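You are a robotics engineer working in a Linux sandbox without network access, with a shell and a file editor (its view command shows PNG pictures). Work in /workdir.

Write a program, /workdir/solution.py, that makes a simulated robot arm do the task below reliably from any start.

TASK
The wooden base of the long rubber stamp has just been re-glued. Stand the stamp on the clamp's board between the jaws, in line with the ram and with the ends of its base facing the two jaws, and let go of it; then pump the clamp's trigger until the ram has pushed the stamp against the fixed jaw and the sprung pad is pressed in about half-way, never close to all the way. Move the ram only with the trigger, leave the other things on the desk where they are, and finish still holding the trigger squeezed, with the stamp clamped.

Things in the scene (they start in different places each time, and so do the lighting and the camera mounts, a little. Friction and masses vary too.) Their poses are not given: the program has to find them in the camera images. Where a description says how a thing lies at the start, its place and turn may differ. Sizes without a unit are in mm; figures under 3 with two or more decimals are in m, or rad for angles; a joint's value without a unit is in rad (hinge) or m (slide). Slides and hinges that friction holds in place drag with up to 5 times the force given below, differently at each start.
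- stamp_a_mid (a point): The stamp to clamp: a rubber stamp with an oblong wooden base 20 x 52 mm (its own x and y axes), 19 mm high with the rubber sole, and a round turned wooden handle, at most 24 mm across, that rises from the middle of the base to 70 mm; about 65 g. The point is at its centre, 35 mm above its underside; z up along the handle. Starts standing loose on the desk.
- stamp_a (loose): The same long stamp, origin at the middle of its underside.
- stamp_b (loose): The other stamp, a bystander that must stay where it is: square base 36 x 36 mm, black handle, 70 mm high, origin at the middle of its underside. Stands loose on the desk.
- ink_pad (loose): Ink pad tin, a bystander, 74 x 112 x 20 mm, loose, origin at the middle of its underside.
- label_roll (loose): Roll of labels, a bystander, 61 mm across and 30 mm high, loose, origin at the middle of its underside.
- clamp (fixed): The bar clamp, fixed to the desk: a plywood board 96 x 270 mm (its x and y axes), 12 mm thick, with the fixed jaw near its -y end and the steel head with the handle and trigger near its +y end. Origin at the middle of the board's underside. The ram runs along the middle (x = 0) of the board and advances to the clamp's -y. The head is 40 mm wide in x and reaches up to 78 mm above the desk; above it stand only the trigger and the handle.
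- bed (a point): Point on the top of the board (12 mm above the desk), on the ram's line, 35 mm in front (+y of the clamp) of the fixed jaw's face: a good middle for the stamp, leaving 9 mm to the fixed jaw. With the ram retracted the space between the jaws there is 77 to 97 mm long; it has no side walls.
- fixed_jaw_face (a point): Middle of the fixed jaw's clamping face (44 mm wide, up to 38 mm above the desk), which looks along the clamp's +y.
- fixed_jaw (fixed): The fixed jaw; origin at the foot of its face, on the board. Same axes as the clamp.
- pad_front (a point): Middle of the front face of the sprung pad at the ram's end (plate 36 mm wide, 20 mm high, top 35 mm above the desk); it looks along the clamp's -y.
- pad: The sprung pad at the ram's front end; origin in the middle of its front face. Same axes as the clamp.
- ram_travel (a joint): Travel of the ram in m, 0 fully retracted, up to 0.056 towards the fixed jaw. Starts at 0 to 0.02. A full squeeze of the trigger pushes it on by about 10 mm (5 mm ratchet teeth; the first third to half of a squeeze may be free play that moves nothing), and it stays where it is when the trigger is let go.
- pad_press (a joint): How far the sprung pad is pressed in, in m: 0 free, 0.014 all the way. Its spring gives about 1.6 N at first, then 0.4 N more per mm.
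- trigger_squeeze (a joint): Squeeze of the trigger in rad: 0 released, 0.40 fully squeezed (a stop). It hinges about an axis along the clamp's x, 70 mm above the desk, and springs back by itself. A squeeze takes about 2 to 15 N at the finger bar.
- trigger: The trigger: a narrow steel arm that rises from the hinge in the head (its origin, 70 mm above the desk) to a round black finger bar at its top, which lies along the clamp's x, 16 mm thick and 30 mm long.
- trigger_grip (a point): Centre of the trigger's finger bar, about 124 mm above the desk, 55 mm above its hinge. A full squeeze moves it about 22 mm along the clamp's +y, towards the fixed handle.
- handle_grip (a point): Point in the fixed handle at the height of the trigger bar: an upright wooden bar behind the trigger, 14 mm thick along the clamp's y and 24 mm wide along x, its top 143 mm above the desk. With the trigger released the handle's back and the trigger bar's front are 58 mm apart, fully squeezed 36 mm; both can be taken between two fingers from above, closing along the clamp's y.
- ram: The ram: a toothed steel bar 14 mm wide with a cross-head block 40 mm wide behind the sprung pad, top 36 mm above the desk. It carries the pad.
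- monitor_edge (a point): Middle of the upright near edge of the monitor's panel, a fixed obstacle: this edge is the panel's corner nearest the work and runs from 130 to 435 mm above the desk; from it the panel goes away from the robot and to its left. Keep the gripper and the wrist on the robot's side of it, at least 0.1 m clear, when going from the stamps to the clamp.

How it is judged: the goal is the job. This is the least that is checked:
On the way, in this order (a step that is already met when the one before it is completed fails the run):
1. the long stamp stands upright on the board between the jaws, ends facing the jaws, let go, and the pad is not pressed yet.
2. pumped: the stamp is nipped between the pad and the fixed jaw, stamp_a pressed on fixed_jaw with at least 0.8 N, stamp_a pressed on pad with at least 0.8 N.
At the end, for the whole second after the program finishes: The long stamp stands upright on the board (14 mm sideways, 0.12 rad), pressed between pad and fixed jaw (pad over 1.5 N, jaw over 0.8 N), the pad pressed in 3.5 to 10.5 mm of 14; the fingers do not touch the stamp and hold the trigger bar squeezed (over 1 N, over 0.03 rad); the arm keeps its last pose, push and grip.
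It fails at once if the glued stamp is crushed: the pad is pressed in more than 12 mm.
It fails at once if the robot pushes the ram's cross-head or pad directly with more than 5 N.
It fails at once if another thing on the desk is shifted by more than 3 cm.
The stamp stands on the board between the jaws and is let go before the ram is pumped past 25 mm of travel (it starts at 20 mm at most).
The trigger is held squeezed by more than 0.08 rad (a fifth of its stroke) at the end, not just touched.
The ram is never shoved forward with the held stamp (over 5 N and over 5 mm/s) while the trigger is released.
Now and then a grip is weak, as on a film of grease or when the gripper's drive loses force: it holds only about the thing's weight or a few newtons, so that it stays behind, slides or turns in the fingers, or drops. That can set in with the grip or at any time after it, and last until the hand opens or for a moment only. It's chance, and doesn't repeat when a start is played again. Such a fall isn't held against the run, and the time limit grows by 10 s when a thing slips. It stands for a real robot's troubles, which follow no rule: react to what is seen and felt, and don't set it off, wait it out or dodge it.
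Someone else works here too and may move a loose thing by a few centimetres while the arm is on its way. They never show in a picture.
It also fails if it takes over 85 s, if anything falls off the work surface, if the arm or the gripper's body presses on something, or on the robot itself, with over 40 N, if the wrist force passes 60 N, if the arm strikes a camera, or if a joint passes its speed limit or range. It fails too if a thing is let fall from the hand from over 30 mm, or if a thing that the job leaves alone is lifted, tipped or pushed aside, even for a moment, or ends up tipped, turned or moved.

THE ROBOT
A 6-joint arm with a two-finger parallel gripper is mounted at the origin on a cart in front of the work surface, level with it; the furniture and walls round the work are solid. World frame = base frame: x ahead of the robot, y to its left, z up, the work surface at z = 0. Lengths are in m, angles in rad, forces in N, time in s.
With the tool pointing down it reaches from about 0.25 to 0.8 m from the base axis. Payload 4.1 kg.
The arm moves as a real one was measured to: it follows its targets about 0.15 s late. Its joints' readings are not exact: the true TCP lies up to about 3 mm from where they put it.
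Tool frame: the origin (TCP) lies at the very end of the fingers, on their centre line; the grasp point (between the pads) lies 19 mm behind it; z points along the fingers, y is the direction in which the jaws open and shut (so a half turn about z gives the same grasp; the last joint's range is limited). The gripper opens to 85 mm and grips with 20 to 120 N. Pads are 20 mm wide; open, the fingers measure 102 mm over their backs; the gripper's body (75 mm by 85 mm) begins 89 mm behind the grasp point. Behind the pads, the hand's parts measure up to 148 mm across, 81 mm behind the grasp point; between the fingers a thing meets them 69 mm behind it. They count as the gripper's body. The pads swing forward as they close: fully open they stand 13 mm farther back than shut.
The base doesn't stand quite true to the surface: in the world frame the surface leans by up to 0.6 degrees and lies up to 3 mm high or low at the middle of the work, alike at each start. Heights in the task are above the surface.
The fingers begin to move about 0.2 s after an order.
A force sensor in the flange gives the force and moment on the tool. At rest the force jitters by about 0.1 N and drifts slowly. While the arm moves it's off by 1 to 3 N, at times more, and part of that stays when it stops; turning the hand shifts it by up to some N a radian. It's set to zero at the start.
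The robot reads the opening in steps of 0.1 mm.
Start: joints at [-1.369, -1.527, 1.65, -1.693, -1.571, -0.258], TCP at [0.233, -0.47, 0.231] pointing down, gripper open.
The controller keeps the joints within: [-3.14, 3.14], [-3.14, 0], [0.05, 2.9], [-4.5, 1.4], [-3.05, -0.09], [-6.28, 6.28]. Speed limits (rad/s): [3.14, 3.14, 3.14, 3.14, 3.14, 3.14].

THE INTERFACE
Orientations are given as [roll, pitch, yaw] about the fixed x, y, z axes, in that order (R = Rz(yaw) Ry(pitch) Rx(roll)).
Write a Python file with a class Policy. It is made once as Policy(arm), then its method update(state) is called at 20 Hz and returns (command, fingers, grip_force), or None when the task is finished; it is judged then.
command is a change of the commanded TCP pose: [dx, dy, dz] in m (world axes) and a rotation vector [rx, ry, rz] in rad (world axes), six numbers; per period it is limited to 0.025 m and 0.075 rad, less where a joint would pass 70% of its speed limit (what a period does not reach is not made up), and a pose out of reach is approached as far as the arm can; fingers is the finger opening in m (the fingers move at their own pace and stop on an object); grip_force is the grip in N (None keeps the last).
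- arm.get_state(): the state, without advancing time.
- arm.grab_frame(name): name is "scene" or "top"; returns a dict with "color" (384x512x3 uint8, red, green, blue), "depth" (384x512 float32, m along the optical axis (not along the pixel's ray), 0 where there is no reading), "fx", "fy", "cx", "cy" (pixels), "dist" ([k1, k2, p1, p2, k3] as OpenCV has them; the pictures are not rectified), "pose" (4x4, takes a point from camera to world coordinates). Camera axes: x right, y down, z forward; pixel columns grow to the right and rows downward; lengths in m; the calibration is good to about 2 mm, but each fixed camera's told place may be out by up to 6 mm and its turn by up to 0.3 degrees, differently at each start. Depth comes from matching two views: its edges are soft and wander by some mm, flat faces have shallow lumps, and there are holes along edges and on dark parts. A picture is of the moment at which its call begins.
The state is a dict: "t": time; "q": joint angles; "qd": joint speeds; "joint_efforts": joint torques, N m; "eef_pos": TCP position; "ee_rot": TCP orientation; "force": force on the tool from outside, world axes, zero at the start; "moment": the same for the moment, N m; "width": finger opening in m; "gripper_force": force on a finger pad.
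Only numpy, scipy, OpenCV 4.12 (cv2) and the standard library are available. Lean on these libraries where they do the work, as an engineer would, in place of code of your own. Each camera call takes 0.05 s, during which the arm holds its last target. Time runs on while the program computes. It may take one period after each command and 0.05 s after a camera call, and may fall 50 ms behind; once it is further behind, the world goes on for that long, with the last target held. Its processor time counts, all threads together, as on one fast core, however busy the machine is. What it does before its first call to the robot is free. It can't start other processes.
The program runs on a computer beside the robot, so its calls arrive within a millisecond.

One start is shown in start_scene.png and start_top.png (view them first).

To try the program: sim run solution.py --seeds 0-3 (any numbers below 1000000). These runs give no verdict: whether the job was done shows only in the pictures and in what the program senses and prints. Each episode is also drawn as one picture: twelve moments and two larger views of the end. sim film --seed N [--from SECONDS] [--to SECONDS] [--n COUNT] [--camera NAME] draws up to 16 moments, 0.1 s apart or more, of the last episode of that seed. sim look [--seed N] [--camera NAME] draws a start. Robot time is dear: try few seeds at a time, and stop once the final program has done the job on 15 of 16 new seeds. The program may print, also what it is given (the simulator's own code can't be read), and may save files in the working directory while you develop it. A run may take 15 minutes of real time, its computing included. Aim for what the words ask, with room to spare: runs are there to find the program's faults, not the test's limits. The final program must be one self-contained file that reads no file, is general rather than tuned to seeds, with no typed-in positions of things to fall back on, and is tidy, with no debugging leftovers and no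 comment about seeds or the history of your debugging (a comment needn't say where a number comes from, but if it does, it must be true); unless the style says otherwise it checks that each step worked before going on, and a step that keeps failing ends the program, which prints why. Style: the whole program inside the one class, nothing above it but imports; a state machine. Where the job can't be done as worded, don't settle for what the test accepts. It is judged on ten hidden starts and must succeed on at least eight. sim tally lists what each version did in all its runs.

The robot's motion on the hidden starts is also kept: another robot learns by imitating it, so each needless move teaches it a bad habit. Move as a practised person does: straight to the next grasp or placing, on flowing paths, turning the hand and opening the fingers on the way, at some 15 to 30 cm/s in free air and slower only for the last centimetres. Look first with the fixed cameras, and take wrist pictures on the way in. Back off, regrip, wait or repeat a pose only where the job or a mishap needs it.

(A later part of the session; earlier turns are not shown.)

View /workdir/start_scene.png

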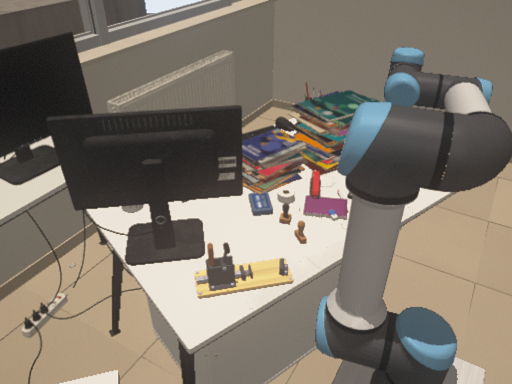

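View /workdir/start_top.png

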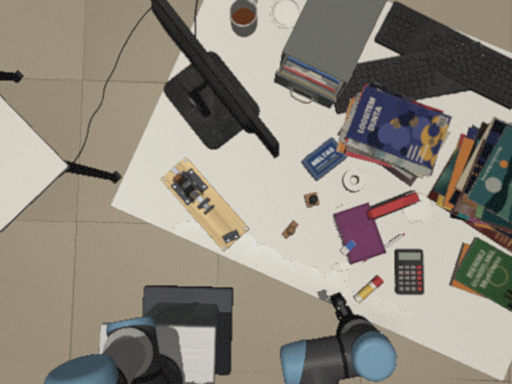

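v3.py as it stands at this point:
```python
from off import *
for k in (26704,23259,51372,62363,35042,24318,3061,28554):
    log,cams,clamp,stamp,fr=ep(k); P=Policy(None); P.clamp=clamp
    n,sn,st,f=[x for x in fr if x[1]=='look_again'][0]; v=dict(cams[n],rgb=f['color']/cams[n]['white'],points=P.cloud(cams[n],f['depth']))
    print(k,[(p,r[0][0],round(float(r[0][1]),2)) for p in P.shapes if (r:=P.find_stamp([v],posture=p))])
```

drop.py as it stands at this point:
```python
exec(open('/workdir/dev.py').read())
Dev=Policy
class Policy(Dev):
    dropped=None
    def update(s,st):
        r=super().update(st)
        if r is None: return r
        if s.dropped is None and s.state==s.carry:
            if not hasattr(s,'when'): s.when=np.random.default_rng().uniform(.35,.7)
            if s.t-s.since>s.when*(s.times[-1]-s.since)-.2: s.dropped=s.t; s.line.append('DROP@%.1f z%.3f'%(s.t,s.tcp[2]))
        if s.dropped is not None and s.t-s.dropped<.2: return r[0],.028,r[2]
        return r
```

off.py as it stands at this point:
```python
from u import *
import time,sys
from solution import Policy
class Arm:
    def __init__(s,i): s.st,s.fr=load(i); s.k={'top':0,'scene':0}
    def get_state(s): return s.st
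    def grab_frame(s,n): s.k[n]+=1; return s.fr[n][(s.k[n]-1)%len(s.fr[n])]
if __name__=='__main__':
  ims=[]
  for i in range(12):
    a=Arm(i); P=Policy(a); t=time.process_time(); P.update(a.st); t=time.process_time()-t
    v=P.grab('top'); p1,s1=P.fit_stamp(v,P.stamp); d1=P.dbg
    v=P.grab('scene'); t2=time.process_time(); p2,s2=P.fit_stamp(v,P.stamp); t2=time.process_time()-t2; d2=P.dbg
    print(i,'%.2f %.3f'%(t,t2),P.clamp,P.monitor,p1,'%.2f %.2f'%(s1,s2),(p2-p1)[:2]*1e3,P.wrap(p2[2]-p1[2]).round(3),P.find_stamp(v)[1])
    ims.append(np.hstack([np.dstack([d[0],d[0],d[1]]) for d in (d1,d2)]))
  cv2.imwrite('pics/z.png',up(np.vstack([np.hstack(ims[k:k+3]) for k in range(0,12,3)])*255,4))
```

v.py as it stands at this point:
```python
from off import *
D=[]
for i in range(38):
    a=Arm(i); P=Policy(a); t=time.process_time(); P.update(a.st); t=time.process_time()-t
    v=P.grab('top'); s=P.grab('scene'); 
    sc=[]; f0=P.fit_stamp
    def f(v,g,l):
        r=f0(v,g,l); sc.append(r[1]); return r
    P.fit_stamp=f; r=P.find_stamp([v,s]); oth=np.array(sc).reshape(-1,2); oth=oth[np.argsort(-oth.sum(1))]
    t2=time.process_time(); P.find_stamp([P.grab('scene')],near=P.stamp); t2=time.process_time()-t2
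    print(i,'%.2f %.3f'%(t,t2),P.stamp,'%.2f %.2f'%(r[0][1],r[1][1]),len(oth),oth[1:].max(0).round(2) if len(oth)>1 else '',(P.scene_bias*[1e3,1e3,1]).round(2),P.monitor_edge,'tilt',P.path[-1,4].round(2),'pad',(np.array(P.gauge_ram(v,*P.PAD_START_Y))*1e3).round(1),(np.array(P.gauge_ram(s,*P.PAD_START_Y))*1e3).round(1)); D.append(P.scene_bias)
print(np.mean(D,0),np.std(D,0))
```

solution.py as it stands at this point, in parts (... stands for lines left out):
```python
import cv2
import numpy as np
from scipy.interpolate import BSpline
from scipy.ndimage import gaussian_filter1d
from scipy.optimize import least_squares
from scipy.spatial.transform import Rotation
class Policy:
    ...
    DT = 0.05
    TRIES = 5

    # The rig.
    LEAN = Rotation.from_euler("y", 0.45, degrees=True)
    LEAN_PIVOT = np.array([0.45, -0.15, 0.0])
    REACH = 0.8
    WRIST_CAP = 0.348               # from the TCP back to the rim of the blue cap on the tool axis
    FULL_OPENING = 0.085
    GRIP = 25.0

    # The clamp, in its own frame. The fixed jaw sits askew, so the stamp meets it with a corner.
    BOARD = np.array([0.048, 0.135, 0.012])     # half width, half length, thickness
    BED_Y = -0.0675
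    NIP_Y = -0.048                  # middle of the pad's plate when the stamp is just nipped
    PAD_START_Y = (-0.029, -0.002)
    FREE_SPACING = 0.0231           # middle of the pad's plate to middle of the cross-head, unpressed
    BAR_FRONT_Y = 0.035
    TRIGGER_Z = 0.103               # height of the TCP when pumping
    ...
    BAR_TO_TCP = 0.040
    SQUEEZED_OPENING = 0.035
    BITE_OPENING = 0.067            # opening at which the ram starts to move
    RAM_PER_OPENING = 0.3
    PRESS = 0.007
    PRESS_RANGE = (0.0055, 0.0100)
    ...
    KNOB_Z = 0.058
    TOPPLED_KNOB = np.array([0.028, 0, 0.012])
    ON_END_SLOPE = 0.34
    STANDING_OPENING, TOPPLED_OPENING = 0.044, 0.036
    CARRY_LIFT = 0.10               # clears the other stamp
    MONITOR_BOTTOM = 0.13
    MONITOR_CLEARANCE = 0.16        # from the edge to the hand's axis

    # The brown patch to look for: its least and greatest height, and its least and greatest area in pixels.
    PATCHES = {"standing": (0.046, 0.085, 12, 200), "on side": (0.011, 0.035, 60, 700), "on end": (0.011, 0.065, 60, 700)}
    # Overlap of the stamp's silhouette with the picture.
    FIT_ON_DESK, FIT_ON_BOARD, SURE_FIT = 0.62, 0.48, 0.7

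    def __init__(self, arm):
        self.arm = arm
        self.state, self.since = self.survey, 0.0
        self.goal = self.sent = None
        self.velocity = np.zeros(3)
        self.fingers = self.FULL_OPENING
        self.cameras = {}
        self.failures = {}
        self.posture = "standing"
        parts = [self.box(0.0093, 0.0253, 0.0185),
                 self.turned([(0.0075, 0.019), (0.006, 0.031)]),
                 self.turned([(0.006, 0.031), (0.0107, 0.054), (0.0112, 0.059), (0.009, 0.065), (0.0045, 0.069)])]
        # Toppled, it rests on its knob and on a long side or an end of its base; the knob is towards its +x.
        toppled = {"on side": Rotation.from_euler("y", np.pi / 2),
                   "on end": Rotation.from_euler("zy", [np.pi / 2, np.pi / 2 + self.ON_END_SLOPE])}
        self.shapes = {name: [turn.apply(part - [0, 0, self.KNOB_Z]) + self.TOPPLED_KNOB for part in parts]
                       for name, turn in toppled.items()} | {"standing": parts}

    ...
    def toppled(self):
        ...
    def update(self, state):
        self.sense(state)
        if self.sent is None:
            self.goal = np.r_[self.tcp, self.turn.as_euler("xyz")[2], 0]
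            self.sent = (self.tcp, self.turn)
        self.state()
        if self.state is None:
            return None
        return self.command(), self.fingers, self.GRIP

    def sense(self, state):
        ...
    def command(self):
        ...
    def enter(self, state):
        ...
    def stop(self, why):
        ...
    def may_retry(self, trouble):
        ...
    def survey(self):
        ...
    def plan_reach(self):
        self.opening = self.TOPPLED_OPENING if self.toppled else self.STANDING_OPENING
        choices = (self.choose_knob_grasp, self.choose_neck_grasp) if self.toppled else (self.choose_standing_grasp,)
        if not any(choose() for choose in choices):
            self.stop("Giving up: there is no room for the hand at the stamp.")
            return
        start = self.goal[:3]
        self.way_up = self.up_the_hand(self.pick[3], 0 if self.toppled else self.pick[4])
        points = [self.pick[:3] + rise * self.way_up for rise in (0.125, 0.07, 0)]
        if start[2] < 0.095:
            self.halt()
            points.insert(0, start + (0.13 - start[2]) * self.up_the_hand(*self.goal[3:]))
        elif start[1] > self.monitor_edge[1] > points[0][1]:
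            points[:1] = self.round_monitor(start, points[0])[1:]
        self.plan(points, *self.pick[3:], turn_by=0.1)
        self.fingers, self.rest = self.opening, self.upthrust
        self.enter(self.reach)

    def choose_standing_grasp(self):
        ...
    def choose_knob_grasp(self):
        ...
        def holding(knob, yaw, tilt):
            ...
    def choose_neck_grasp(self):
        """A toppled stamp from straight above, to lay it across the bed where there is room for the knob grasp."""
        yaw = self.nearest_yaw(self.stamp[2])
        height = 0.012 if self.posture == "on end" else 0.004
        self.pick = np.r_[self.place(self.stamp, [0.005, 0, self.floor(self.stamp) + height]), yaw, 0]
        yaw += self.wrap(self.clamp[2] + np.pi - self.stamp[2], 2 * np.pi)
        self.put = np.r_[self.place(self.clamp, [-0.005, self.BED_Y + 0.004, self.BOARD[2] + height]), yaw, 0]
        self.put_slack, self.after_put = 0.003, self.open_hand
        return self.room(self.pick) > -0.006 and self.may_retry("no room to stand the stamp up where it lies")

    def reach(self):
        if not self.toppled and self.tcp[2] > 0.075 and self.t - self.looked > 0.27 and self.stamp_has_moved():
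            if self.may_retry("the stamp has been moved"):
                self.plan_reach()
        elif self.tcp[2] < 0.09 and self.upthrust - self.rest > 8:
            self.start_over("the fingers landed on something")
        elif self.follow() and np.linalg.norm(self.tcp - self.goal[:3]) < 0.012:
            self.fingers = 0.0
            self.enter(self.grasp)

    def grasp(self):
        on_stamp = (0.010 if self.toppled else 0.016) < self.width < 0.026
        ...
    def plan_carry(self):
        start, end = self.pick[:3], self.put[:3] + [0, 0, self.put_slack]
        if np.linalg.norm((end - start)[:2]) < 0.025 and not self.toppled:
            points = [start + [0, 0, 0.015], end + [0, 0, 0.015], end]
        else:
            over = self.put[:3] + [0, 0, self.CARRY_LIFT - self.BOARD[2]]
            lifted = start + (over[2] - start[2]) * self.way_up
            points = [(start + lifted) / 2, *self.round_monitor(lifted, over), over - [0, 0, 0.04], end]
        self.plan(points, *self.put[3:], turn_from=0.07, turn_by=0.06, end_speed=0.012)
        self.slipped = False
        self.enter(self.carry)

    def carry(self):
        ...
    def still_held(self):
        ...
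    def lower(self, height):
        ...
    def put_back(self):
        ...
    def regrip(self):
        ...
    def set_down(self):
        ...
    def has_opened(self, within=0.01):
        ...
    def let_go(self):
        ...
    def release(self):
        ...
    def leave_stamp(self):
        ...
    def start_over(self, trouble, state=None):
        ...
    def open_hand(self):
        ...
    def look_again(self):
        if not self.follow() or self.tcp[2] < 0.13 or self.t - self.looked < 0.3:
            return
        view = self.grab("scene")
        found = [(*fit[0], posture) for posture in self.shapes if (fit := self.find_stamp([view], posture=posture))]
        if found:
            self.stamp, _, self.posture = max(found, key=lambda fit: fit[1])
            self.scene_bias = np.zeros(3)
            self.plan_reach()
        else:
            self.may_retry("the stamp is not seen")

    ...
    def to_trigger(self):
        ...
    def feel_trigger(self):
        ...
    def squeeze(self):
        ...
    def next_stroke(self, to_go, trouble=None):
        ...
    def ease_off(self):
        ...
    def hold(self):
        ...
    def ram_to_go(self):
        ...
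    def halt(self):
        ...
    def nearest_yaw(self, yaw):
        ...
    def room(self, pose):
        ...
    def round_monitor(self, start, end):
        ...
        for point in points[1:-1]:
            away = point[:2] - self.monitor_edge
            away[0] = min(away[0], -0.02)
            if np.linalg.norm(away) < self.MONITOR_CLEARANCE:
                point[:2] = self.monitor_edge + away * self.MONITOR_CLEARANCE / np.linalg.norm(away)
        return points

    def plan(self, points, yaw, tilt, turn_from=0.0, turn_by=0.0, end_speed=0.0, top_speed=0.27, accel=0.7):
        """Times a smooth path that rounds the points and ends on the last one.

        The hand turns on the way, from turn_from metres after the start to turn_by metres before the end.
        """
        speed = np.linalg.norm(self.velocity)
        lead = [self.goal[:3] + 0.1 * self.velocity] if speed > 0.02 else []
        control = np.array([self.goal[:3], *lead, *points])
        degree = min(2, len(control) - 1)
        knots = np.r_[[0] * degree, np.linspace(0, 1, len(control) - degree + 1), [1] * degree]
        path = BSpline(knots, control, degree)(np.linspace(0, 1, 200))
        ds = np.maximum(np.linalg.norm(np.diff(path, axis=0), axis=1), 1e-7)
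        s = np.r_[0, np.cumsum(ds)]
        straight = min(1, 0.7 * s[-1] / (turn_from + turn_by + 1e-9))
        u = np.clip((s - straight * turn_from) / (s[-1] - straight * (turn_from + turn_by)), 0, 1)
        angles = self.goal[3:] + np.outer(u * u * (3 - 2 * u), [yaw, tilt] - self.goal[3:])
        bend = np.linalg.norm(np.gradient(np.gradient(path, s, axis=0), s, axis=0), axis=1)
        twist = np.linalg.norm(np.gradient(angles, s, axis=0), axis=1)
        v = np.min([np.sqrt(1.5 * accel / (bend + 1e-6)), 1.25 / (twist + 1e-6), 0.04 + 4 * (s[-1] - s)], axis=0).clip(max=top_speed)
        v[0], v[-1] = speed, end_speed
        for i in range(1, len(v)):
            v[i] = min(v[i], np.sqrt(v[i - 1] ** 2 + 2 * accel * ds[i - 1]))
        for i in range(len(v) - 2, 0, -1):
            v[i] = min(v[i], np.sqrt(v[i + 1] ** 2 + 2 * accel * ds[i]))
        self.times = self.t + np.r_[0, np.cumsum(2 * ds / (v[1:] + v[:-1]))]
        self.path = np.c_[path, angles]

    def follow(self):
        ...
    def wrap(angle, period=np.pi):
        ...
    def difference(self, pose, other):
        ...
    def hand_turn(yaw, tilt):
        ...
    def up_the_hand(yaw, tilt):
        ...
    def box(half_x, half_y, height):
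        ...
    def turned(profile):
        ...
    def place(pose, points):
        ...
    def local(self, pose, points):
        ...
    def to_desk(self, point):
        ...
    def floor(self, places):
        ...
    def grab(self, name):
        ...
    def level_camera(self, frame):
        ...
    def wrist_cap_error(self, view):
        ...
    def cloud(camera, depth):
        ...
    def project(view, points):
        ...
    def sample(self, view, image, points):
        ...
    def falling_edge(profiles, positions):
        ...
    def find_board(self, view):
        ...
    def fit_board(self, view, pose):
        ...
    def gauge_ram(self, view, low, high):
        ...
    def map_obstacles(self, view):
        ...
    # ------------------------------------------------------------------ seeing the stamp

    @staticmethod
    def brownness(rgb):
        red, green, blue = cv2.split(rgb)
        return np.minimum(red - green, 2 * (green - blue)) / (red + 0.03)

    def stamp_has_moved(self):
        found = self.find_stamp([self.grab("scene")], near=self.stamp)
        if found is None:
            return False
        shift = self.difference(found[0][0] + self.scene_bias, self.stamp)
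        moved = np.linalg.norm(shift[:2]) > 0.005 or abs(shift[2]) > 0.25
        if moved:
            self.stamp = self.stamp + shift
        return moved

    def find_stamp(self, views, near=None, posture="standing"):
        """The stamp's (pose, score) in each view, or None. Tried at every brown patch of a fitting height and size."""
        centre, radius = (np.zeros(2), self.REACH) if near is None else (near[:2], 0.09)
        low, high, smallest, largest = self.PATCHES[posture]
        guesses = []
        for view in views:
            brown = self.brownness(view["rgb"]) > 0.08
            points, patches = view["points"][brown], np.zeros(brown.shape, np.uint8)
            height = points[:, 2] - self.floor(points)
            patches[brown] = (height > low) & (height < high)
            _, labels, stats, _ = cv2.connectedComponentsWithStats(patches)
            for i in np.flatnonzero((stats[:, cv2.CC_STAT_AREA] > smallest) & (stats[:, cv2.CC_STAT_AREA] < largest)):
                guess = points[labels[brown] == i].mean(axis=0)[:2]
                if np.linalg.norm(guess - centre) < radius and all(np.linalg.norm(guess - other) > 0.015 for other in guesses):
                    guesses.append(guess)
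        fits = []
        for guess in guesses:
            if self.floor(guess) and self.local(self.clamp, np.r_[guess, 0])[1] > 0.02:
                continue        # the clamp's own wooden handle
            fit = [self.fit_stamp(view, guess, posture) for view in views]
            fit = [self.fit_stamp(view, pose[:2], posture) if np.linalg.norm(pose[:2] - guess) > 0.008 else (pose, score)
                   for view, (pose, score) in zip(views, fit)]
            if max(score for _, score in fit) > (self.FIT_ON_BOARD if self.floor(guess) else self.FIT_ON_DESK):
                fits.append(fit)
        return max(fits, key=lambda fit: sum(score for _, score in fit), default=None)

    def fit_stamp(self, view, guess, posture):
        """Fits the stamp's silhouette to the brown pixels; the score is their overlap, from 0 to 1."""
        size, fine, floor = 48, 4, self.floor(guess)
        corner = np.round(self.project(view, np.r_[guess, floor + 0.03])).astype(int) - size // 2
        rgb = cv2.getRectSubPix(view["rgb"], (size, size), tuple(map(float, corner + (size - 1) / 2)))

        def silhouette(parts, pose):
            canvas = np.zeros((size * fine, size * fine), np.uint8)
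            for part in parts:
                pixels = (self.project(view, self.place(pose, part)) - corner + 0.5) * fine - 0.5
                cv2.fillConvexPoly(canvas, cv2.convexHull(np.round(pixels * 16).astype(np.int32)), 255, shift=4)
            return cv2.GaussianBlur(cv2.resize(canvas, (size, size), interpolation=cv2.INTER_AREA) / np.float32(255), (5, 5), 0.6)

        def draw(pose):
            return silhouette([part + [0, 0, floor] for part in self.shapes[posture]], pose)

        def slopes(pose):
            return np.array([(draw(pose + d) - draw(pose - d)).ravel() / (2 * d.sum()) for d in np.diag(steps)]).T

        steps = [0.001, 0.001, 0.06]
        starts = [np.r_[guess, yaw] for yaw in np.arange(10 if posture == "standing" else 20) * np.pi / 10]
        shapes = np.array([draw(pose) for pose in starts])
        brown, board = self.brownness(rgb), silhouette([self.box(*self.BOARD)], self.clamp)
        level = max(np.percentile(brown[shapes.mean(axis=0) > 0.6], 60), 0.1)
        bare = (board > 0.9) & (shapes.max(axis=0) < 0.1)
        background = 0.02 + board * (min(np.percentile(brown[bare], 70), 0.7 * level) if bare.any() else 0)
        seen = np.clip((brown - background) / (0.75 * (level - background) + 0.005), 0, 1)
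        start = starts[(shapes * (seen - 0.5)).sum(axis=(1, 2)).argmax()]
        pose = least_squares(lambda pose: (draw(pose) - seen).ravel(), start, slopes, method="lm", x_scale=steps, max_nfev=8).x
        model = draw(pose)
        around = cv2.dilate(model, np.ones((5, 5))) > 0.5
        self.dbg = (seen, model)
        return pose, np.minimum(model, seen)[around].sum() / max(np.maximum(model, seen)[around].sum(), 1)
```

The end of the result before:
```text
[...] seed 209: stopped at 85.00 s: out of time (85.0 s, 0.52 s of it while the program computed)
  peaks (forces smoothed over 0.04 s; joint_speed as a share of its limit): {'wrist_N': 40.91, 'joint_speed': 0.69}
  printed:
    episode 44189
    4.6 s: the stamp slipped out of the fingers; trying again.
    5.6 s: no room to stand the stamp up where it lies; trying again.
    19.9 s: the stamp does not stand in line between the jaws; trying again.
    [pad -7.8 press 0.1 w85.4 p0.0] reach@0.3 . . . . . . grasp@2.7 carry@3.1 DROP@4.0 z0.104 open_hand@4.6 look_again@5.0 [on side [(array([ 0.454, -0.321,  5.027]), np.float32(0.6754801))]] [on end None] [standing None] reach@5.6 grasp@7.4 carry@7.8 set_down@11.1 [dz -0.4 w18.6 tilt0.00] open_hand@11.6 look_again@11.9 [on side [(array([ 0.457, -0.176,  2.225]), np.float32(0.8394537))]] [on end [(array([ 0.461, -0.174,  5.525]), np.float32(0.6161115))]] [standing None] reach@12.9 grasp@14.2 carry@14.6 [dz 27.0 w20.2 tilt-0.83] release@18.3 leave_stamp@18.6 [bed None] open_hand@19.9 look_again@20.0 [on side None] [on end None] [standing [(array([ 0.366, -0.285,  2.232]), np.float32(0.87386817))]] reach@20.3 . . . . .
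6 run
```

```bash
cd /workdir; python3 - <<'E'
s=open('solution.py').read()
def rep(a,b,n=1):
    global s
    assert s.count(a)==n,(a,s.count(a))
    s=s.replace(a,b)
rep("twist = np.linalg.norm(np.gradient(angles, s, axis=0), axis=1)","twist = np.abs(np.gradient(angles, s, axis=0)) @ [1, 2.2]       # leaning swings the whole arm")
rep("""        v = np.min([np.sqrt(1.5 * accel / (bend + 1e-6)), 1.25 / (twist + 1e-6), 0.04 + 4 * (s[-1] - s)], axis=0).clip(max=top_speed)
""","""        landing = 0.015 + 1.2 * (s[-1] - s) if wary else 0.04 + 4 * (s[-1] - s)
        v = np.min([np.sqrt(1.5 * self.ACCEL / (bend + 1e-6)), 1.25 / (twist + 1e-6), landing], axis=0).clip(max=self.SPEED)
""")
rep("end_speed=0.0, top_speed=0.27, accel=0.7):","end_speed=0.0, wary=False):")
rep("2 * accel * ds","2 * self.ACCEL * ds",2)
rep("    GRIP = 25.0\n","    GRIP = 25.0\n    SPEED, ACCEL = 0.27, 0.7\n")
rep("self.plan(points, *self.pick[3:], turn_by=0.1)","self.plan(points, *self.pick[3:], turn_by=0.1, wary=self.toppled)")
rep("turn_by=0.06, end_speed=0.012)","turn_by=0.06, end_speed=0.012, wary=self.toppled)")
rep("""            self.fingers = 0.0
            self.enter(self.grasp)
""","""            self.fingers = 0.0
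            self.enter(self.grasp)
        elif self.t > self.times[-1] + 1:
            self.start_over("the hand does not get to the stamp")
""")
rep("""        if not self.follow() or self.tcp[2] < 0.13 or self.t - self.looked < 0.3:
            return
""","""        if not self.follow() or self.t < self.times[-1] + 0.4 or self.t - self.looked < 0.3:
            return
        self.sent = (self.tcp, self.turn)       # at rest and unloaded, the arm stands on its commanded pose
""")
rep("""        self.state()
        if self.state is None:""","""        if self.t > self.TIME_LIMIT:
            self.stop("Giving up: out of time.")
        else:
            self.state()
        if self.state is None:""")
rep("    TRIES = 5\n","    TRIES = 5\n    TIME_LIMIT = 82.0\n")
rep("self.upthrust - self.rest > 8:","self.upthrust - self.rest > 6:")
open('solution.py','w').write(s)
E
sim run drop.py --seeds 204,207,209,210,211,212 | grep -v drawn | cut -c1-1500
```

```text
seed 204: ran (35.63 s, 0.43 s of it while the program computed)
  peaks (forces smoothed over 0.04 s; joint_speed as a share of its limit): {'wrist_N': 19.39, 'joint_speed': 0.54}
  printed:
    episode 20241
    4.3 s: the stamp slipped out of the fingers; trying again.
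    5.8 s: no room to stand the stamp up where it lies; trying again.
    Clamped: the pad is pressed in 6.7 mm and the trigger is held.
    [pad -23.6 press 0.1 w85.4 p0.0] reach@0.2 . . . . . grasp@2.3 carry@2.7 DROP@3.7 z0.106 set_down@4.2 open_hand@4.3 look_again@4.8 [on side [(array([ 0.533, -0.163,  1.005]), np.float32(0.7936539))]] [on end [(array([ 0.527, -0.157,  0.764]), np.float32(0.8330034))]] [standing [(array([ 0.523, -0.168,  2.092]), np.float32(0.55272))]] reach@5.8 grasp@8.1 carry@8.5 set_down@11.8 [dz -0.4 w18.7 tilt0.00] open_hand@12.3 look_again@12.6 [on side [(array([ 0.482, -0.141,  2.189]), np.float32(0.62774885))]] [on end [(array([ 0.488, -0.145,  2.284]), np.float32(0.84957993))]] [standing [(array([ 0.486, -0.142,  0.726]), np.float32(0.7795796))]] reach@14.0 grasp@17.5 carry@17.9 set_down@24.4 [dz -0.3 w20.4 tilt1.01] release@25.0 leave_stamp@25.2 [bed [  5.8 -71.6] -0.03 sc0.86] to_trigger@28.2 feel_trigger@29.2 squeeze@29.8 [y 77.6] [pad -36.0 press 0.7 w35.8 p12.0] ease_off@30.2 squeeze@30.6 [pad -46.8 press -0.1 w35.8 p11.4] ease_off@31.2 squeeze@31.7 [pad -50.4 press 3.9 w39.6 p5.5] ease_off@32.3 squeeze@32.7 [pad -50.4 press 3.9 w57.5 p6.6] hold@33.1 [pad -50.4 press 3.9 w56.9 p6.0] squeeze@33.5 [pad -50.2 press 6.9 w46.6 p6.0] hold@33.9 [pad -50.4 press 6.7 w46.5 p6.0]
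seed 207: ran (33.37 s, 0.53 s of it while the program computed)
  peaks (forces smoothed over 0.04 s; joint_speed as a share of its limit): {'wrist_N': 26.6, 'joint_speed': 0.4}; upsets: ['stamp_a was moved 16 mm at 0.7 s']
  printed:
    episode 54671
    0.9 s: the stamp has been moved; trying again.
    3.9 s: the stamp slipped out of the fingers; trying again.
    5.4 s: no room to stand the stamp up where it lies; trying again.
    14.1 s: no room to stand the stamp up where it lies; trying again.
    16.1 s: the fingers landed on something; trying again.
    17.5 s: no room to stand the stamp up where it lies; trying again.
    24.8 s: no room to stand the stamp up where it lies; trying again.
    Giving up: no room to stand the stamp up where it lies, 5 times.
    Giving up: there is no room for the hand at the stamp.
    [pad -16.8 press 0.7 w85.4 p0.0] reach@0.3 . . reach@0.9 . . . grasp@2.4 carry@2.8 DROP@3.4 z0.074 open_hand@3.9 look_again@4.4 [on side [(array([ 0.327, -0.327,  2.797]), np.float32(0.83854264))]] [on end [(array([ 0.325, -0.318,  3.114]), np.float32(0.6950892))]] [standing None] reach@5.4 grasp@8.4 carry@8.8 set_down@11.9 [dz -0.0 w18.7 tilt0.00] open_hand@12.4 look_again@12.7 [on side [(array([ 0.421, -0.2  ,  2.51 ]), np.float32(0.665689))]] [on end [(array([ 0.424, -0.195,  5.824]), np.float32(0.6672283))]] [standing None] reach@14.1 open_hand@16.1 look_again@16.1 [on side [(array([ 0.421, -0.2  ,  2.503]), np.float32(0.6778695))]] [on end [(array([ 0.424, -0.196,  5.794]), np.float32(0.63828295))]] [standing None] reach@17.5 grasp@19.7 carry@20.0 set_down@22.6 [dz 0.0 w18.5 tilt0.00] open_hand@23.1 look_again@23.4 [on side [(array([ 0.421, -0.199,  2.556]), np.float32(0.6912268))]] [on end [(array([ 0.425, -0.195,  5.851]), np.float32(0.65309304))]] [standing None] reach@24.8 grasp@27.0 carry@27.3 set_down@29.9 [dz 1.3 w17.7 tilt0.00] open_hand@30.3 look_again@30.6 [on side [(array([ 0.419, -0.196,  2.627]), np.float32(0.70373964))]] [on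 end [(array([ 0.422, -0.191,  5.932]), np.float32(0.6531241))]] [standing None]
seed 209: ran (26.29 s, 0.24 s of it while the program computed)
  peaks (forces smoothed over 0.04 s; joint_speed as a share of its limit): {'wrist_N': 17.45, 'joint_speed': 0.55}
  printed:
    episode 64974
    4.3 s: the stamp slipped out of the fingers; trying again.
    Clamped: the pad is pressed in 6.5 mm and the trigger is held.
    [pad -7.8 press 0.1 w85.4 p0.0] reach@0.2 . . . . . . grasp@2.5 carry@3.0 DROP@3.8 z0.098 open_hand@4.3 look_again@4.8 [on side [(array([ 0.364, -0.266,  3.39 ]), np.float32(0.8615236))]] [on end [(array([ 0.361, -0.257,  3.731]), np.float32(0.79831874))]] [standing None] reach@5.8 grasp@9.5 carry@9.9 set_down@16.3 [dz 3.2 w20.0 tilt-0.83] release@16.6 leave_stamp@16.9 [bed [  3.1 -68.3] -0.01 sc0.87] to_trigger@18.6 feel_trigger@19.4 squeeze@20.0 [y 77.5] [pad -15.8 press 0.3 w35.6 p8.5] ease_off@20.4 squeeze@20.8 [pad -26.2 press -0.1 w35.6 p8.0] ease_off@21.4 squeeze@21.9 [pad -35.8 press 0.5 w35.6 p8.0] ease_off@22.5 squeeze@22.9 [pad -46.2 press -0.1 w35.6 p8.1] ease_off@23.5 squeeze@24.0 [pad -48.6 press 6.5 w37.6 p5.0] hold@24.6 [pad -48.6 press 6.5 w37.5 p4.9]
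seed 210: stopped at 2.97 s: the force at the wrist passed 60 N (2.97 s, 0.16 s of it while the program computed)
  peaks (forces smoothed over 0.04 s; joint_speed as a share of its limit): {'wrist_N': 62.89, 'joint_speed': 0.4}; upsets: ['stamp_a was moved 23 mm at 0.9 s']
  printed:
    episode 50839
    1.2 s: the stamp has been moved; trying again.
    1.6 s: the stamp has been moved; trying again.
    2.9 s: the fingers landed on something; trying again.
seed 211: ran (27.51 s, 0.11 s of it while the program computed)
  peaks (forces smoothed over 0.04 s; joint_speed as a share of its limit): {'wrist_N': 16.74, 'joint_speed': 0.47}; upsets: ['stamp_a was moved 22 mm at 1.4 s']
  printed:
    episode 26689
    1.5 s: the stamp has been moved; trying again.
    5.2 s: the stamp slipped out of the fingers; trying again.
    Clamped: the pad is pressed in 7.5 mm and the trigger is held.
    [pad -6.4 press 1.1 w85.4 p0.0] reach@0.2 . . . . reach@1.5 . . . grasp@3.0 carry@3.4 DROP@4.6 z0.109 open_hand@5.2 look_again@5.6 [on side [(array([ 0.412, -0.26 ,  4.852]), np.float32(0.6757309))]] [on end [(array([ 0.407, -0.262,  5.036]), np.float32(0.6280284))]] [standing None] reach@7.1 grasp@11.7 carry@12.0 set_down@17.6 [dz 3.7 w20.2 tilt0.83] release@17.9 leave_stamp@18.2 [bed [  3.  -68.8] -0.01 sc0.77] to_trigger@19.9 feel_trigger@20.7 squeeze@21.3 [y 77.4] [pad -15.8 press 0.5 w35.8 p9.0] ease_off@21.7 squeeze@22.1 [pad -25.6 press -0.1 w35.8 p9.0] ease_off@22.7 squeeze@23.2 [pad -35.6 press 0.1 w35.8 p8.7] ease_off@23.8 squeeze@24.2 [pad -45.2 press 0.3 w35.8 p8.8] ease_off@24.8 squeeze@25.3 [pad -47.8 press 6.9 w36.0 p9.7] hold@25.9 [pad -47.8 press 7.5 w35.5 p10.0]
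seed 212: ran (26.31 s, 0.11 s of it while the program computed)
  peaks (forces smoothed over 0.04 s; joint_speed as a share of its limit): {'wrist_N': 18.82, 'joint_speed': 0.46}
  printed:
    episode 5381
    3.7 s: the stamp slipped out of the fingers; trying again.
    Clamped: the pad is pressed in 7.1 mm and the trigger is held.
    [pad -8.0 press 1.3 w85.4 p0.0] reach@0.2 . . . . grasp@2.1 carry@2.5 DROP@3.1 z0.074 open_hand@3.7 look_again@4.1 [on side [(array([ 0.366, -0.364,  3.463]), np.float32(0.87178296))]] [on end [(array([ 0.364, -0.354,  3.806]), np.float32(0.75379074))]] [standing None] reach@5.1 grasp@9.2 carry@9.6 set_down@16.3 [dz -0.6 w20.3 tilt-0.83] release@16.9 leave_stamp@17.1 [bed [  1.9 -61.5] -0.00 sc0.81] to_trigger@18.8 feel_trigger@19.7 squeeze@20.1 [y 73.0] [pad -19.6 press 0.5 w36.3 p12.6] ease_off@20.5 squeeze@21.0 [pad -30.8 press -0.3 w35.8 p9.6] ease_off@21.6 squeeze@22.0 [pad -40.6 press -0.1 w35.8 p9.3] ease_off@22.6 squeeze@23.1 [pad -49.6 press 0.9 w35.8 p10.3] ease_off@23.7 squeeze@24.1 [pad -49.6 press 7.1 w46.9 p5.9] hold@24.7 [pad -49.8 press 7.1 w46.8 p5.9]
6 run
```

```bash
cd /workdir; cat > d2.py <<'E'
exec(open('/workdir/dev.py').read())
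Dev=Policy
class Policy(Dev):
    def stamp_has_moved(s):
        r=super().stamp_has_moved(); print('%.2f'%s.t,s.stamp,r,s.tcp,s.pick); return r
    def reach(s):
        super().reach()
        if s.tcp[2]<.1: s.stop('cut')
E
sim run d2.py --seeds 210 | tee o.txt; k=$(grep episode o.txt | awk '{print $2}'); cat > v3.py <<E
from off import *
log,cams,clamp,stamp,fr=ep($k); P=Policy(None); P.clamp=clamp; ims=[]
for n,sn,st,f in fr:
    v=dict(cams[n],rgb=f['color']/cams[n]['white'],points=P.cloud(cams[n],f['depth']))
    r=P.find_stamp([v],near=stamp); print(n,st['t'],r)
    if r: P.fit_stamp(v,r[0][0][:2],'standing')
    d=P.dbg; c=tuple(map(float,P.project(v,np.r_[stamp[:2],.03])))
    ims.append(np.vstack([up(cv2.getRectSubPix(f['color'],(60,60),c)[...,::-1],4,cv2.INTER_CUBIC),up(np.uint8(np.dstack([d[0],d[0],d[1]])*255),5)]))
cv2.imwrite('pics/z.png',np.hstack(ims))
E
python3 v3.py
```

View /workdir/pics/z.png

```text
seed 210: ran (3.63 s, 0.08 s of it while the program computed)
  peaks (forces smoothed over 0.04 s; joint_speed as a share of its limit): {'wrist_N': 1.48, 'joint_speed': 0.4}; upsets: ['stamp_a was moved 23 mm at 0.8 s']
  printed:
    episode 3611
    0.43 [ 0.351 -0.433  1.881] False [ 0.233 -0.47   0.228] [ 0.351 -0.433  0.006  0.31   0.   ]
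    0.78 [ 0.351 -0.433  1.881] False [ 0.266 -0.46   0.2  ] [ 0.351 -0.433  0.006  0.31   0.   ]
    1.13 [ 0.332 -0.444  1.881] True [ 0.295 -0.451  0.174] [ 0.351 -0.433  0.006  0.31   0.   ]
    1.1 s: the stamp has been moved; trying again.
    1.48 [ 0.332 -0.441  1.033] True [ 0.319 -0.445  0.149] [ 0.332 -0.444  0.006  0.311  0.   ]
    1.5 s: the stamp has been moved; trying again.
    1.83 [ 0.332 -0.441  1.033] False [ 0.331 -0.443  0.129] [ 0.332 -0.441  0.006 -0.537  0.   ]
    2.18 [ 0.337 -0.449  0.008] True [ 0.332 -0.442  0.112] [ 0.332 -0.441  0.006 -0.537  0.   ]
    2.2 s: the stamp has been moved; trying again.
    cut
    [pad -21.2 press 0.1 w85.4 p0.0] reach@0.2 . . . reach@1.1 . reach@1.5 x . reach@2.2
seed 210 drawn, picture: /workdir/pics/film_85_210.png
1 run
top 0.0 [(array([ 0.3507, -0.4333,  1.8783]), np.float32(0.8765203))]
scene 0.05 [(array([ 0.3524, -0.4326,  1.8644]), np.float32(0.87288415))]
scene 0.3833 [(array([ 0.3524, -0.4325,  1.8778]), np.float32(0.87406385))]
scene 0.7333 [(array([ 0.3523, -0.4324,  1.87  ]), np.float32(0.86843884))]
scene 1.0833 [(array([ 0.3341, -0.4437,  1.8624]), np.float32(0.748705))]
scene 1.4333 [(array([ 0.3334, -0.4407,  1.0143]), np.float32(0.63328993))]
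scene 1.7833 None
scene 2.1333 [(array([ 0.3383, -0.4482, -0.0108]), np.float32(0.6249211))]
```

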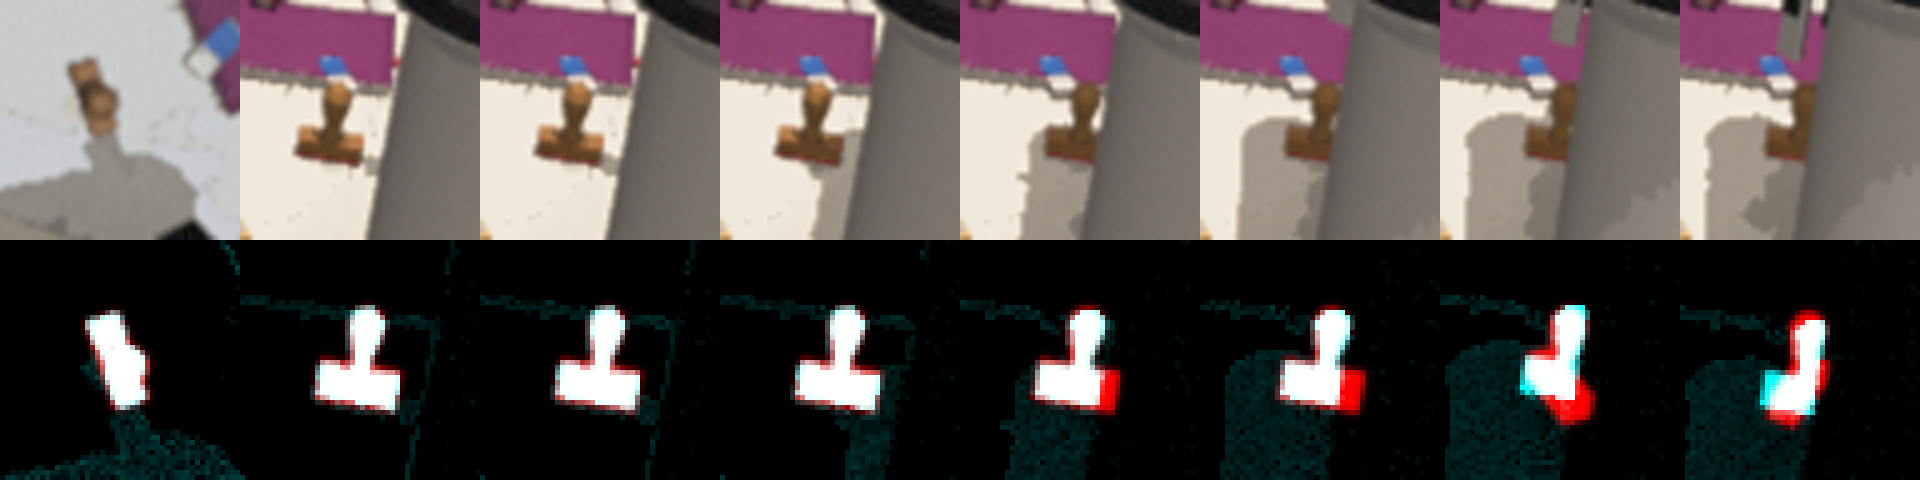

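```bash
cd /workdir; python3 - <<'E'
s=open('solution.py').read()
def rep(a,b,n=1):
    global s
    assert s.count(a)==n,(a,s.count(a))
    s=s.replace(a,b)
def between(a,b,new):
    global s
    i=s.index(a); j=s.index(b,i); s=s[:i]+new+s[j:]
between("    def stamp_has_moved(self):","    def find_stamp","""    def stamp_has_moved(self):
        \"\"\"Looks at the stamp and follows it. A poor view changes the camera and is not trusted for the yaw.\"\"\"
        name = self.watching
        (seen, score), = self.find_stamp([self.grab(name)], near=self.stamp) or [(self.stamp, 0)]
        shift = self.difference(seen + self.scene_bias * (name == "scene"), self.stamp)
        if score < self.SURE_FIT:
            self.watching, shift[2] = "top" if name == "scene" else "scene", 0
        moved = score > 0 and (np.linalg.norm(shift[:2]) > 0.005 or abs(shift[2]) > 0.25)
        if moved:
            self.stamp = self.stamp + shift
        return moved

""")
rep("0.62, 0.48, 0.7\n","0.6, 0.48, 0.75\n")
rep("""        self.posture = "standing"
""","""        self.watching, self.posture = "scene", "standing"
""")
rep("""        rgb = cv2.getRectSubPix(view["rgb"], (size, size), tuple(map(float, corner + (size - 1) / 2)))
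""","""        window = (size, size), tuple(map(float, corner + (size - 1) / 2))
        rgb = cv2.getRectSubPix(view["rgb"], *window)
        in_front = cv2.getRectSubPix((view["points"][..., 2] > floor + 0.09).astype(np.uint8), *window)
        visible = cv2.dilate(in_front, np.ones((5, 5))) == 0
""")
rep("""        def draw(pose):
            return silhouette([part + [0, 0, floor] for part in self.shapes[posture]], pose)
""","""        parts = [part + [0, 0, floor] for part in self.shapes[posture]]

        def draw(pose):
            return silhouette(parts, pose) * visible
""")
rep("""        level = max(np.percentile(brown[shapes.mean(axis=0) > 0.6], 60), 0.1)
""","""        core = shapes.mean(axis=0) > 0.6
        if not core.any():
            return starts[0], 0.0
        level = max(np.percentile(brown[core], 60), 0.1)
""")
rep("bare = (board > 0.9) & (shapes","bare = visible & (board > 0.9) & (shapes")
rep("+ 0.005), 0, 1)\n","+ 0.005), 0, 1) * visible\n")
rep("""        return pose, np.minimum(model, seen)[around].sum() / max(np.maximum(model, seen)[around].sum(), 1)
""","""        overlap = np.minimum(model, seen)[around].sum() / max(np.maximum(model, seen)[around].sum(), 1)
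        return pose, overlap * (0.5 + 0.5 * model.sum() / max(silhouette(parts, pose).sum(), 1))
""")
rep("the score is their overlap, from 0 to 1.","the score, 0 to 1, is their overlap, less if it is partly hidden.")
rep("""        return self.room(self.pick) > -0.006 and self.may_retry("no room to stand the stamp up where it lies")
""","""        return self.room(self.pick) > -0.006
""")
rep("""        if not any(choose() for choose in choices):
            self.stop("Giving up: there is no room for the hand at the stamp.")
            return
""","""        if not any(choose() for choose in choices):
            self.stop("Giving up: there is no room for the hand at the stamp.")
            return
        if self.after_put == self.open_hand and not self.may_retry("no room to stand the stamp up where it lies"):
            return
""")
open('solution.py','w').write(s)
E
python3 v3.py; sed -i 's/oth=np.array(sc).reshape(-1,2);/oth=np.array(sc[:len(sc)\/\/2*2]).reshape(-1,2);/' v.py; python3 v.py | cut -c1-130
```

```text
top 0.0 [(array([ 0.3507, -0.4333,  1.8783]), np.float32(0.8765203))]
scene 0.05 [(array([ 0.3524, -0.4326,  1.8644]), np.float32(0.87288415))]
scene 0.3833 [(array([ 0.3524, -0.4325,  1.8778]), np.float32(0.87406373))]
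scene 0.7333 [(array([ 0.3523, -0.4324,  1.87  ]), np.float32(0.86843646))]
scene 1.0833 [(array([ 0.3327, -0.4438,  1.834 ]), np.float32(0.7448906))]
scene 1.4333 [(array([ 0.3328, -0.444 ,  1.827 ]), np.float32(0.6855992))]
scene 1.7833 [(array([ 0.3329, -0.4434,  1.7975]), np.float32(0.6148284))]
scene 2.1333 [(array([ 0.3334, -0.4462,  1.9951]), np.float32(0.6624303))]
0 0.22 0.032 [ 0.5429 -0.3964 -0.11  ] 0.85 0.89 2 [0.47 0.52] [ 0.43  1.33 -0.04] [ 0.6047 -0.2994] tilt 0.0 pad [-16.6   0.1] [-
1 0.24 0.025 [ 0.4553 -0.3586  1.0696] 0.89 0.88 2 [0.47 0.49] [-1.36  1.49  0.06] [ 0.6036 -0.3015] tilt 0.0 pad [-10.8   0.1] [-
2 0.25 0.029 [ 0.4758 -0.3796  1.3064] 0.85 0.84 1  [ 0.48 -2.07  0.07] [ 0.604  -0.2969] tilt 0.0 pad [-19.6   0.3] [-20.2   0.1]
3 0.26 0.035 [ 0.5252 -0.3731  0.6048] 0.85 0.86 1  [-0.48 -0.64  0.02] [ 0.5996 -0.2955] tilt 0.0 pad [-15.6   0.7] [-16.    0.7]
4 0.29 0.039 [ 0.4648 -0.2685  0.6005] 0.89 0.86 1  [-2.14  3.32 -0.  ] [ 0.6013 -0.2985] tilt 0.0 pad [-22.    1.1] [-22.8   0.1]
5 0.27 0.029 [ 0.5204 -0.4249  0.8482] 0.89 0.83 1  [-0.42  3.    0.08] [ 0.6049 -0.2967] tilt 0.0 pad [-5.2  0.5] [-7.8  0.3]
6 0.24 0.029 [ 0.4366 -0.4404  1.9198] 0.87 0.84 1  [-0.55 -0.15  0.  ] [ 0.5979 -0.2954] tilt 0.0 pad [-18.6   0.3] [-18.4   0.5]
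7 0.25 0.030 [ 0.3542 -0.3426  0.8891] 0.86 0.88 1  [ 1.12 -0.21  0.07] [ 0.5938 -0.2971] tilt 0.0 pad [-20.6   0.3] [-22.    0.3]
8 0.25 0.032 [ 0.3952 -0.4023  0.876 ] 0.86 0.86 2 [0.52 0.5 ] [-0.48  2.01  0.06] [ 0.6015 -0.3009] tilt 0.0 pad [-7.2 -0.1] [-7.
9 0.25 0.032 [ 0.4701 -0.3461  0.7915] 0.90 0.91 2 [0.43 0.58] [0.64 1.8  0.02] [ 0.6013 -0.303 ] tilt 0.0 pad [-12.2   1.1] [-15.
10 0.22 0.025 [ 0.4996 -0.4063  2.3007] 0.88 0.82 2 [0.45 0.5 ] [-0.11 -0.64 -0.03] [ 0.6078 -0.2956] tilt 0.0 pad [-6.  -0.1] [-6
11 0.18 0.023 [ 0.4305 -0.3426  0.043 ] 0.89 0.88 2 [0.42 0.42] [-0.89  1.13 -0.01] [ 0.5996 -0.2982] tilt 0.0 pad [-23.6   0.7] [
12 0.29 0.031 [ 0.591  -0.3485  2.5411] 0.88 0.85 2 [0.45 0.54] [ 0.23  0.12 -0.08] [ 0.6011 -0.2903] tilt 0.38 pad [-13.6   0.7] 
13 0.30 0.040 [ 0.5844 -0.4116  1.2977] 0.86 0.86 2 [0.43 0.44] [0.06 1.02 0.13] [ 0.5957 -0.2998] tilt 0.0 pad [-22.8   0.3] [-23
14 0.26 0.036 [ 0.5182 -0.3473  1.9066] 0.89 0.86 1  [ 1.79  0.05 -0.04] [ 0.6056 -0.2996] tilt 0.0 pad [-13.4   0.3] [-14.4   0.3
15 0.25 0.033 [ 0.5302 -0.3838  2.968 ] 0.87 0.85 1  [-0.18  3.58 -0.07] [ 0.5995 -0.2982] tilt 0.0 pad [-22.4   0.9] [-24.2  -0.1
16 0.23 0.033 [ 0.3893 -0.2994  0.0347] 0.88 0.90 1  [0.83 2.   0.01] [ 0.604  -0.2986] tilt 0.0 pad [-14.4   0.5] [-15.    0.3]
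17 0.28 0.034 [ 0.5812 -0.3892  1.4963] 0.87 0.85 2 [0.47 0.46] [ 1.34 -0.44  0.11] [ 0.5964 -0.2987] tilt 0.0 pad [-5.6  0.5] [-6
18 0.22 0.031 [ 0.5009 -0.3176 -0.0458] 0.88 0.91 1  [-0.31  1.82 -0.03] [ 0.6005 -0.294 ] tilt 0.0 pad [-20.2   0.3] [-20.6   0.3
19 0.22 0.031 [ 0.5198 -0.3648  1.0727] 0.87 0.80 1  [0.22 2.74 0.07] [ 0.6048 -0.2938] tilt 0.0 pad [-11.   -0.1] [-11.6   0.3]
20 0.23 0.034 [ 0.3421 -0.4081  1.2164] 0.85 0.87 1  [0.96 0.84 0.07] [ 0.6023 -0.2976] tilt 0.0 pad [-17.6   1.3] [-19.8   0.1]
21 0.28 0.031 [ 0.5126 -0.4212 -0.0112] 0.85 0.84 2 [0.42 0.45] [ 0.26  1.42 -0.08] [ 0.6029 -0.2951] tilt 0.0 pad [-23.2   0.5] [
22 0.25 0.028 [ 0.5374 -0.4796  0.6401] 0.86 0.85 2 [0.47 0.49] [-0.7   3.16  0.03] [ 0.6    -0.3015] tilt 0.0 pad [-6.   0.7] [-7
23 0.24 0.030 [ 0.513  -0.2835  0.4666] 0.88 0.90 1  [-2.28  1.29  0.01] [ 0.6028 -0.3009] tilt 0.0 pad [-19.2   0.5] [-19.2   0.7
24 0.25 0.034 [ 0.5402 -0.3526  2.6851] 0.88 0.84 2 [0.46 0.47] [-0.91  0.7  -0.1 ] [ 0.5982 -0.2907] tilt 0.0 pad [-20.2   0.5] [
25 0.25 0.034 [ 0.454  -0.4049  0.88  ] 0.89 0.87 1  [ 1.72  0.23 -0.  ] [ 0.6013 -0.2945] tilt 0.0 pad [-7.8 -0.3] [-8.4  0.5]
26 0.28 0.034 [ 0.4285 -0.4235  2.9514] 0.87 0.86 1  [ 2.02  2.53 -0.09] [ 0.6064 -0.292 ] tilt 0.0 pad [-10.6   0.1] [-12.   -0.1
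27 0.31 0.032 [ 0.5556 -0.4152 -0.0071] 0.88 0.84 1  [-2.27  0.84 -0.06] [ 0.5968 -0.2961] tilt 0.0 pad [-16.    0.1] [-15.2  -0.7
28 0.26 0.034 [ 0.4355 -0.329   1.7159] 0.88 0.84 1  [0.56 1.11 0.  ] [ 0.5982 -0.2988] tilt 0.0 pad [-12.4   0.1] [-14.4  -0.7]
29 0.25 0.021 [ 0.6053 -0.3186  1.1991] 0.85 0.85 1  [1.02 1.93 0.08] [ 0.5986 -0.293 ] tilt 0.5 pad [-16.    0.3] [-16.2   0.3]
30 0.19 0.026 [ 0.3896 -0.3588  2.1335] 0.86 0.88 1  [ 1.78  1.1  -0.02] [ 0.6065 -0.2953] tilt 0.0 pad [-5.2  0.7] [-6.6  0.5]
31 0.24 0.025 [ 0.5658 -0.41    0.9899] 0.84 0.85 2 [0.48 0.57] [ 0.07 -0.41  0.08] [ 0.6021 -0.3006] tilt 0.0 pad [-24.8   0.1] [
32 0.18 0.030 [ 0.3968 -0.3678  0.4239] 0.88 0.84 1  [0.04 3.82 0.03] [ 0.6061 -0.2901] tilt 0.0 pad [-21.2   0.7] [-22.8   0.3]
33 0.18 0.024 [ 0.5074 -0.3177  1.3011] 0.88 0.87 1  [0.26 3.68 0.08] [ 0.6009 -0.2974] tilt 0.0 pad [-7.8  0.9] [-9.6  0.9]
34 0.21 0.024 [ 0.4272 -0.4326  0.8275] 0.83 0.87 1  [0.88 2.26 0.06] [ 0.6011 -0.2995] tilt 0.0 pad [-21.6   0.3] [-21.6   1.5]
35 0.31 0.034 [ 0.5498 -0.4585  0.9794] 0.89 0.86 1  [-1.39 -0.1   0.03] [ 0.5975 -0.2999] tilt 0.0 pad [-15.    0.3] [-16.2  -0.1
36 0.26 0.038 [ 0.4875 -0.37    0.0412] 0.91 0.89 1  [-2.38  0.79 -0.01] [ 0.6024 -0.3017] tilt 0.0 pad [-9.4  0.1] [-9.2  0.3]
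37 0.26 0.034 [ 0.5142 -0.2911  0.5732] 0.88 0.89 1  [0.12 2.42 0.01] [ 0.6016 -0.2919] tilt 0.0 pad [-18.4   0.9] [-20.2   0.3]
[-0.      0.0013  0.0129] [0.0011 0.0014 0.0579]
```

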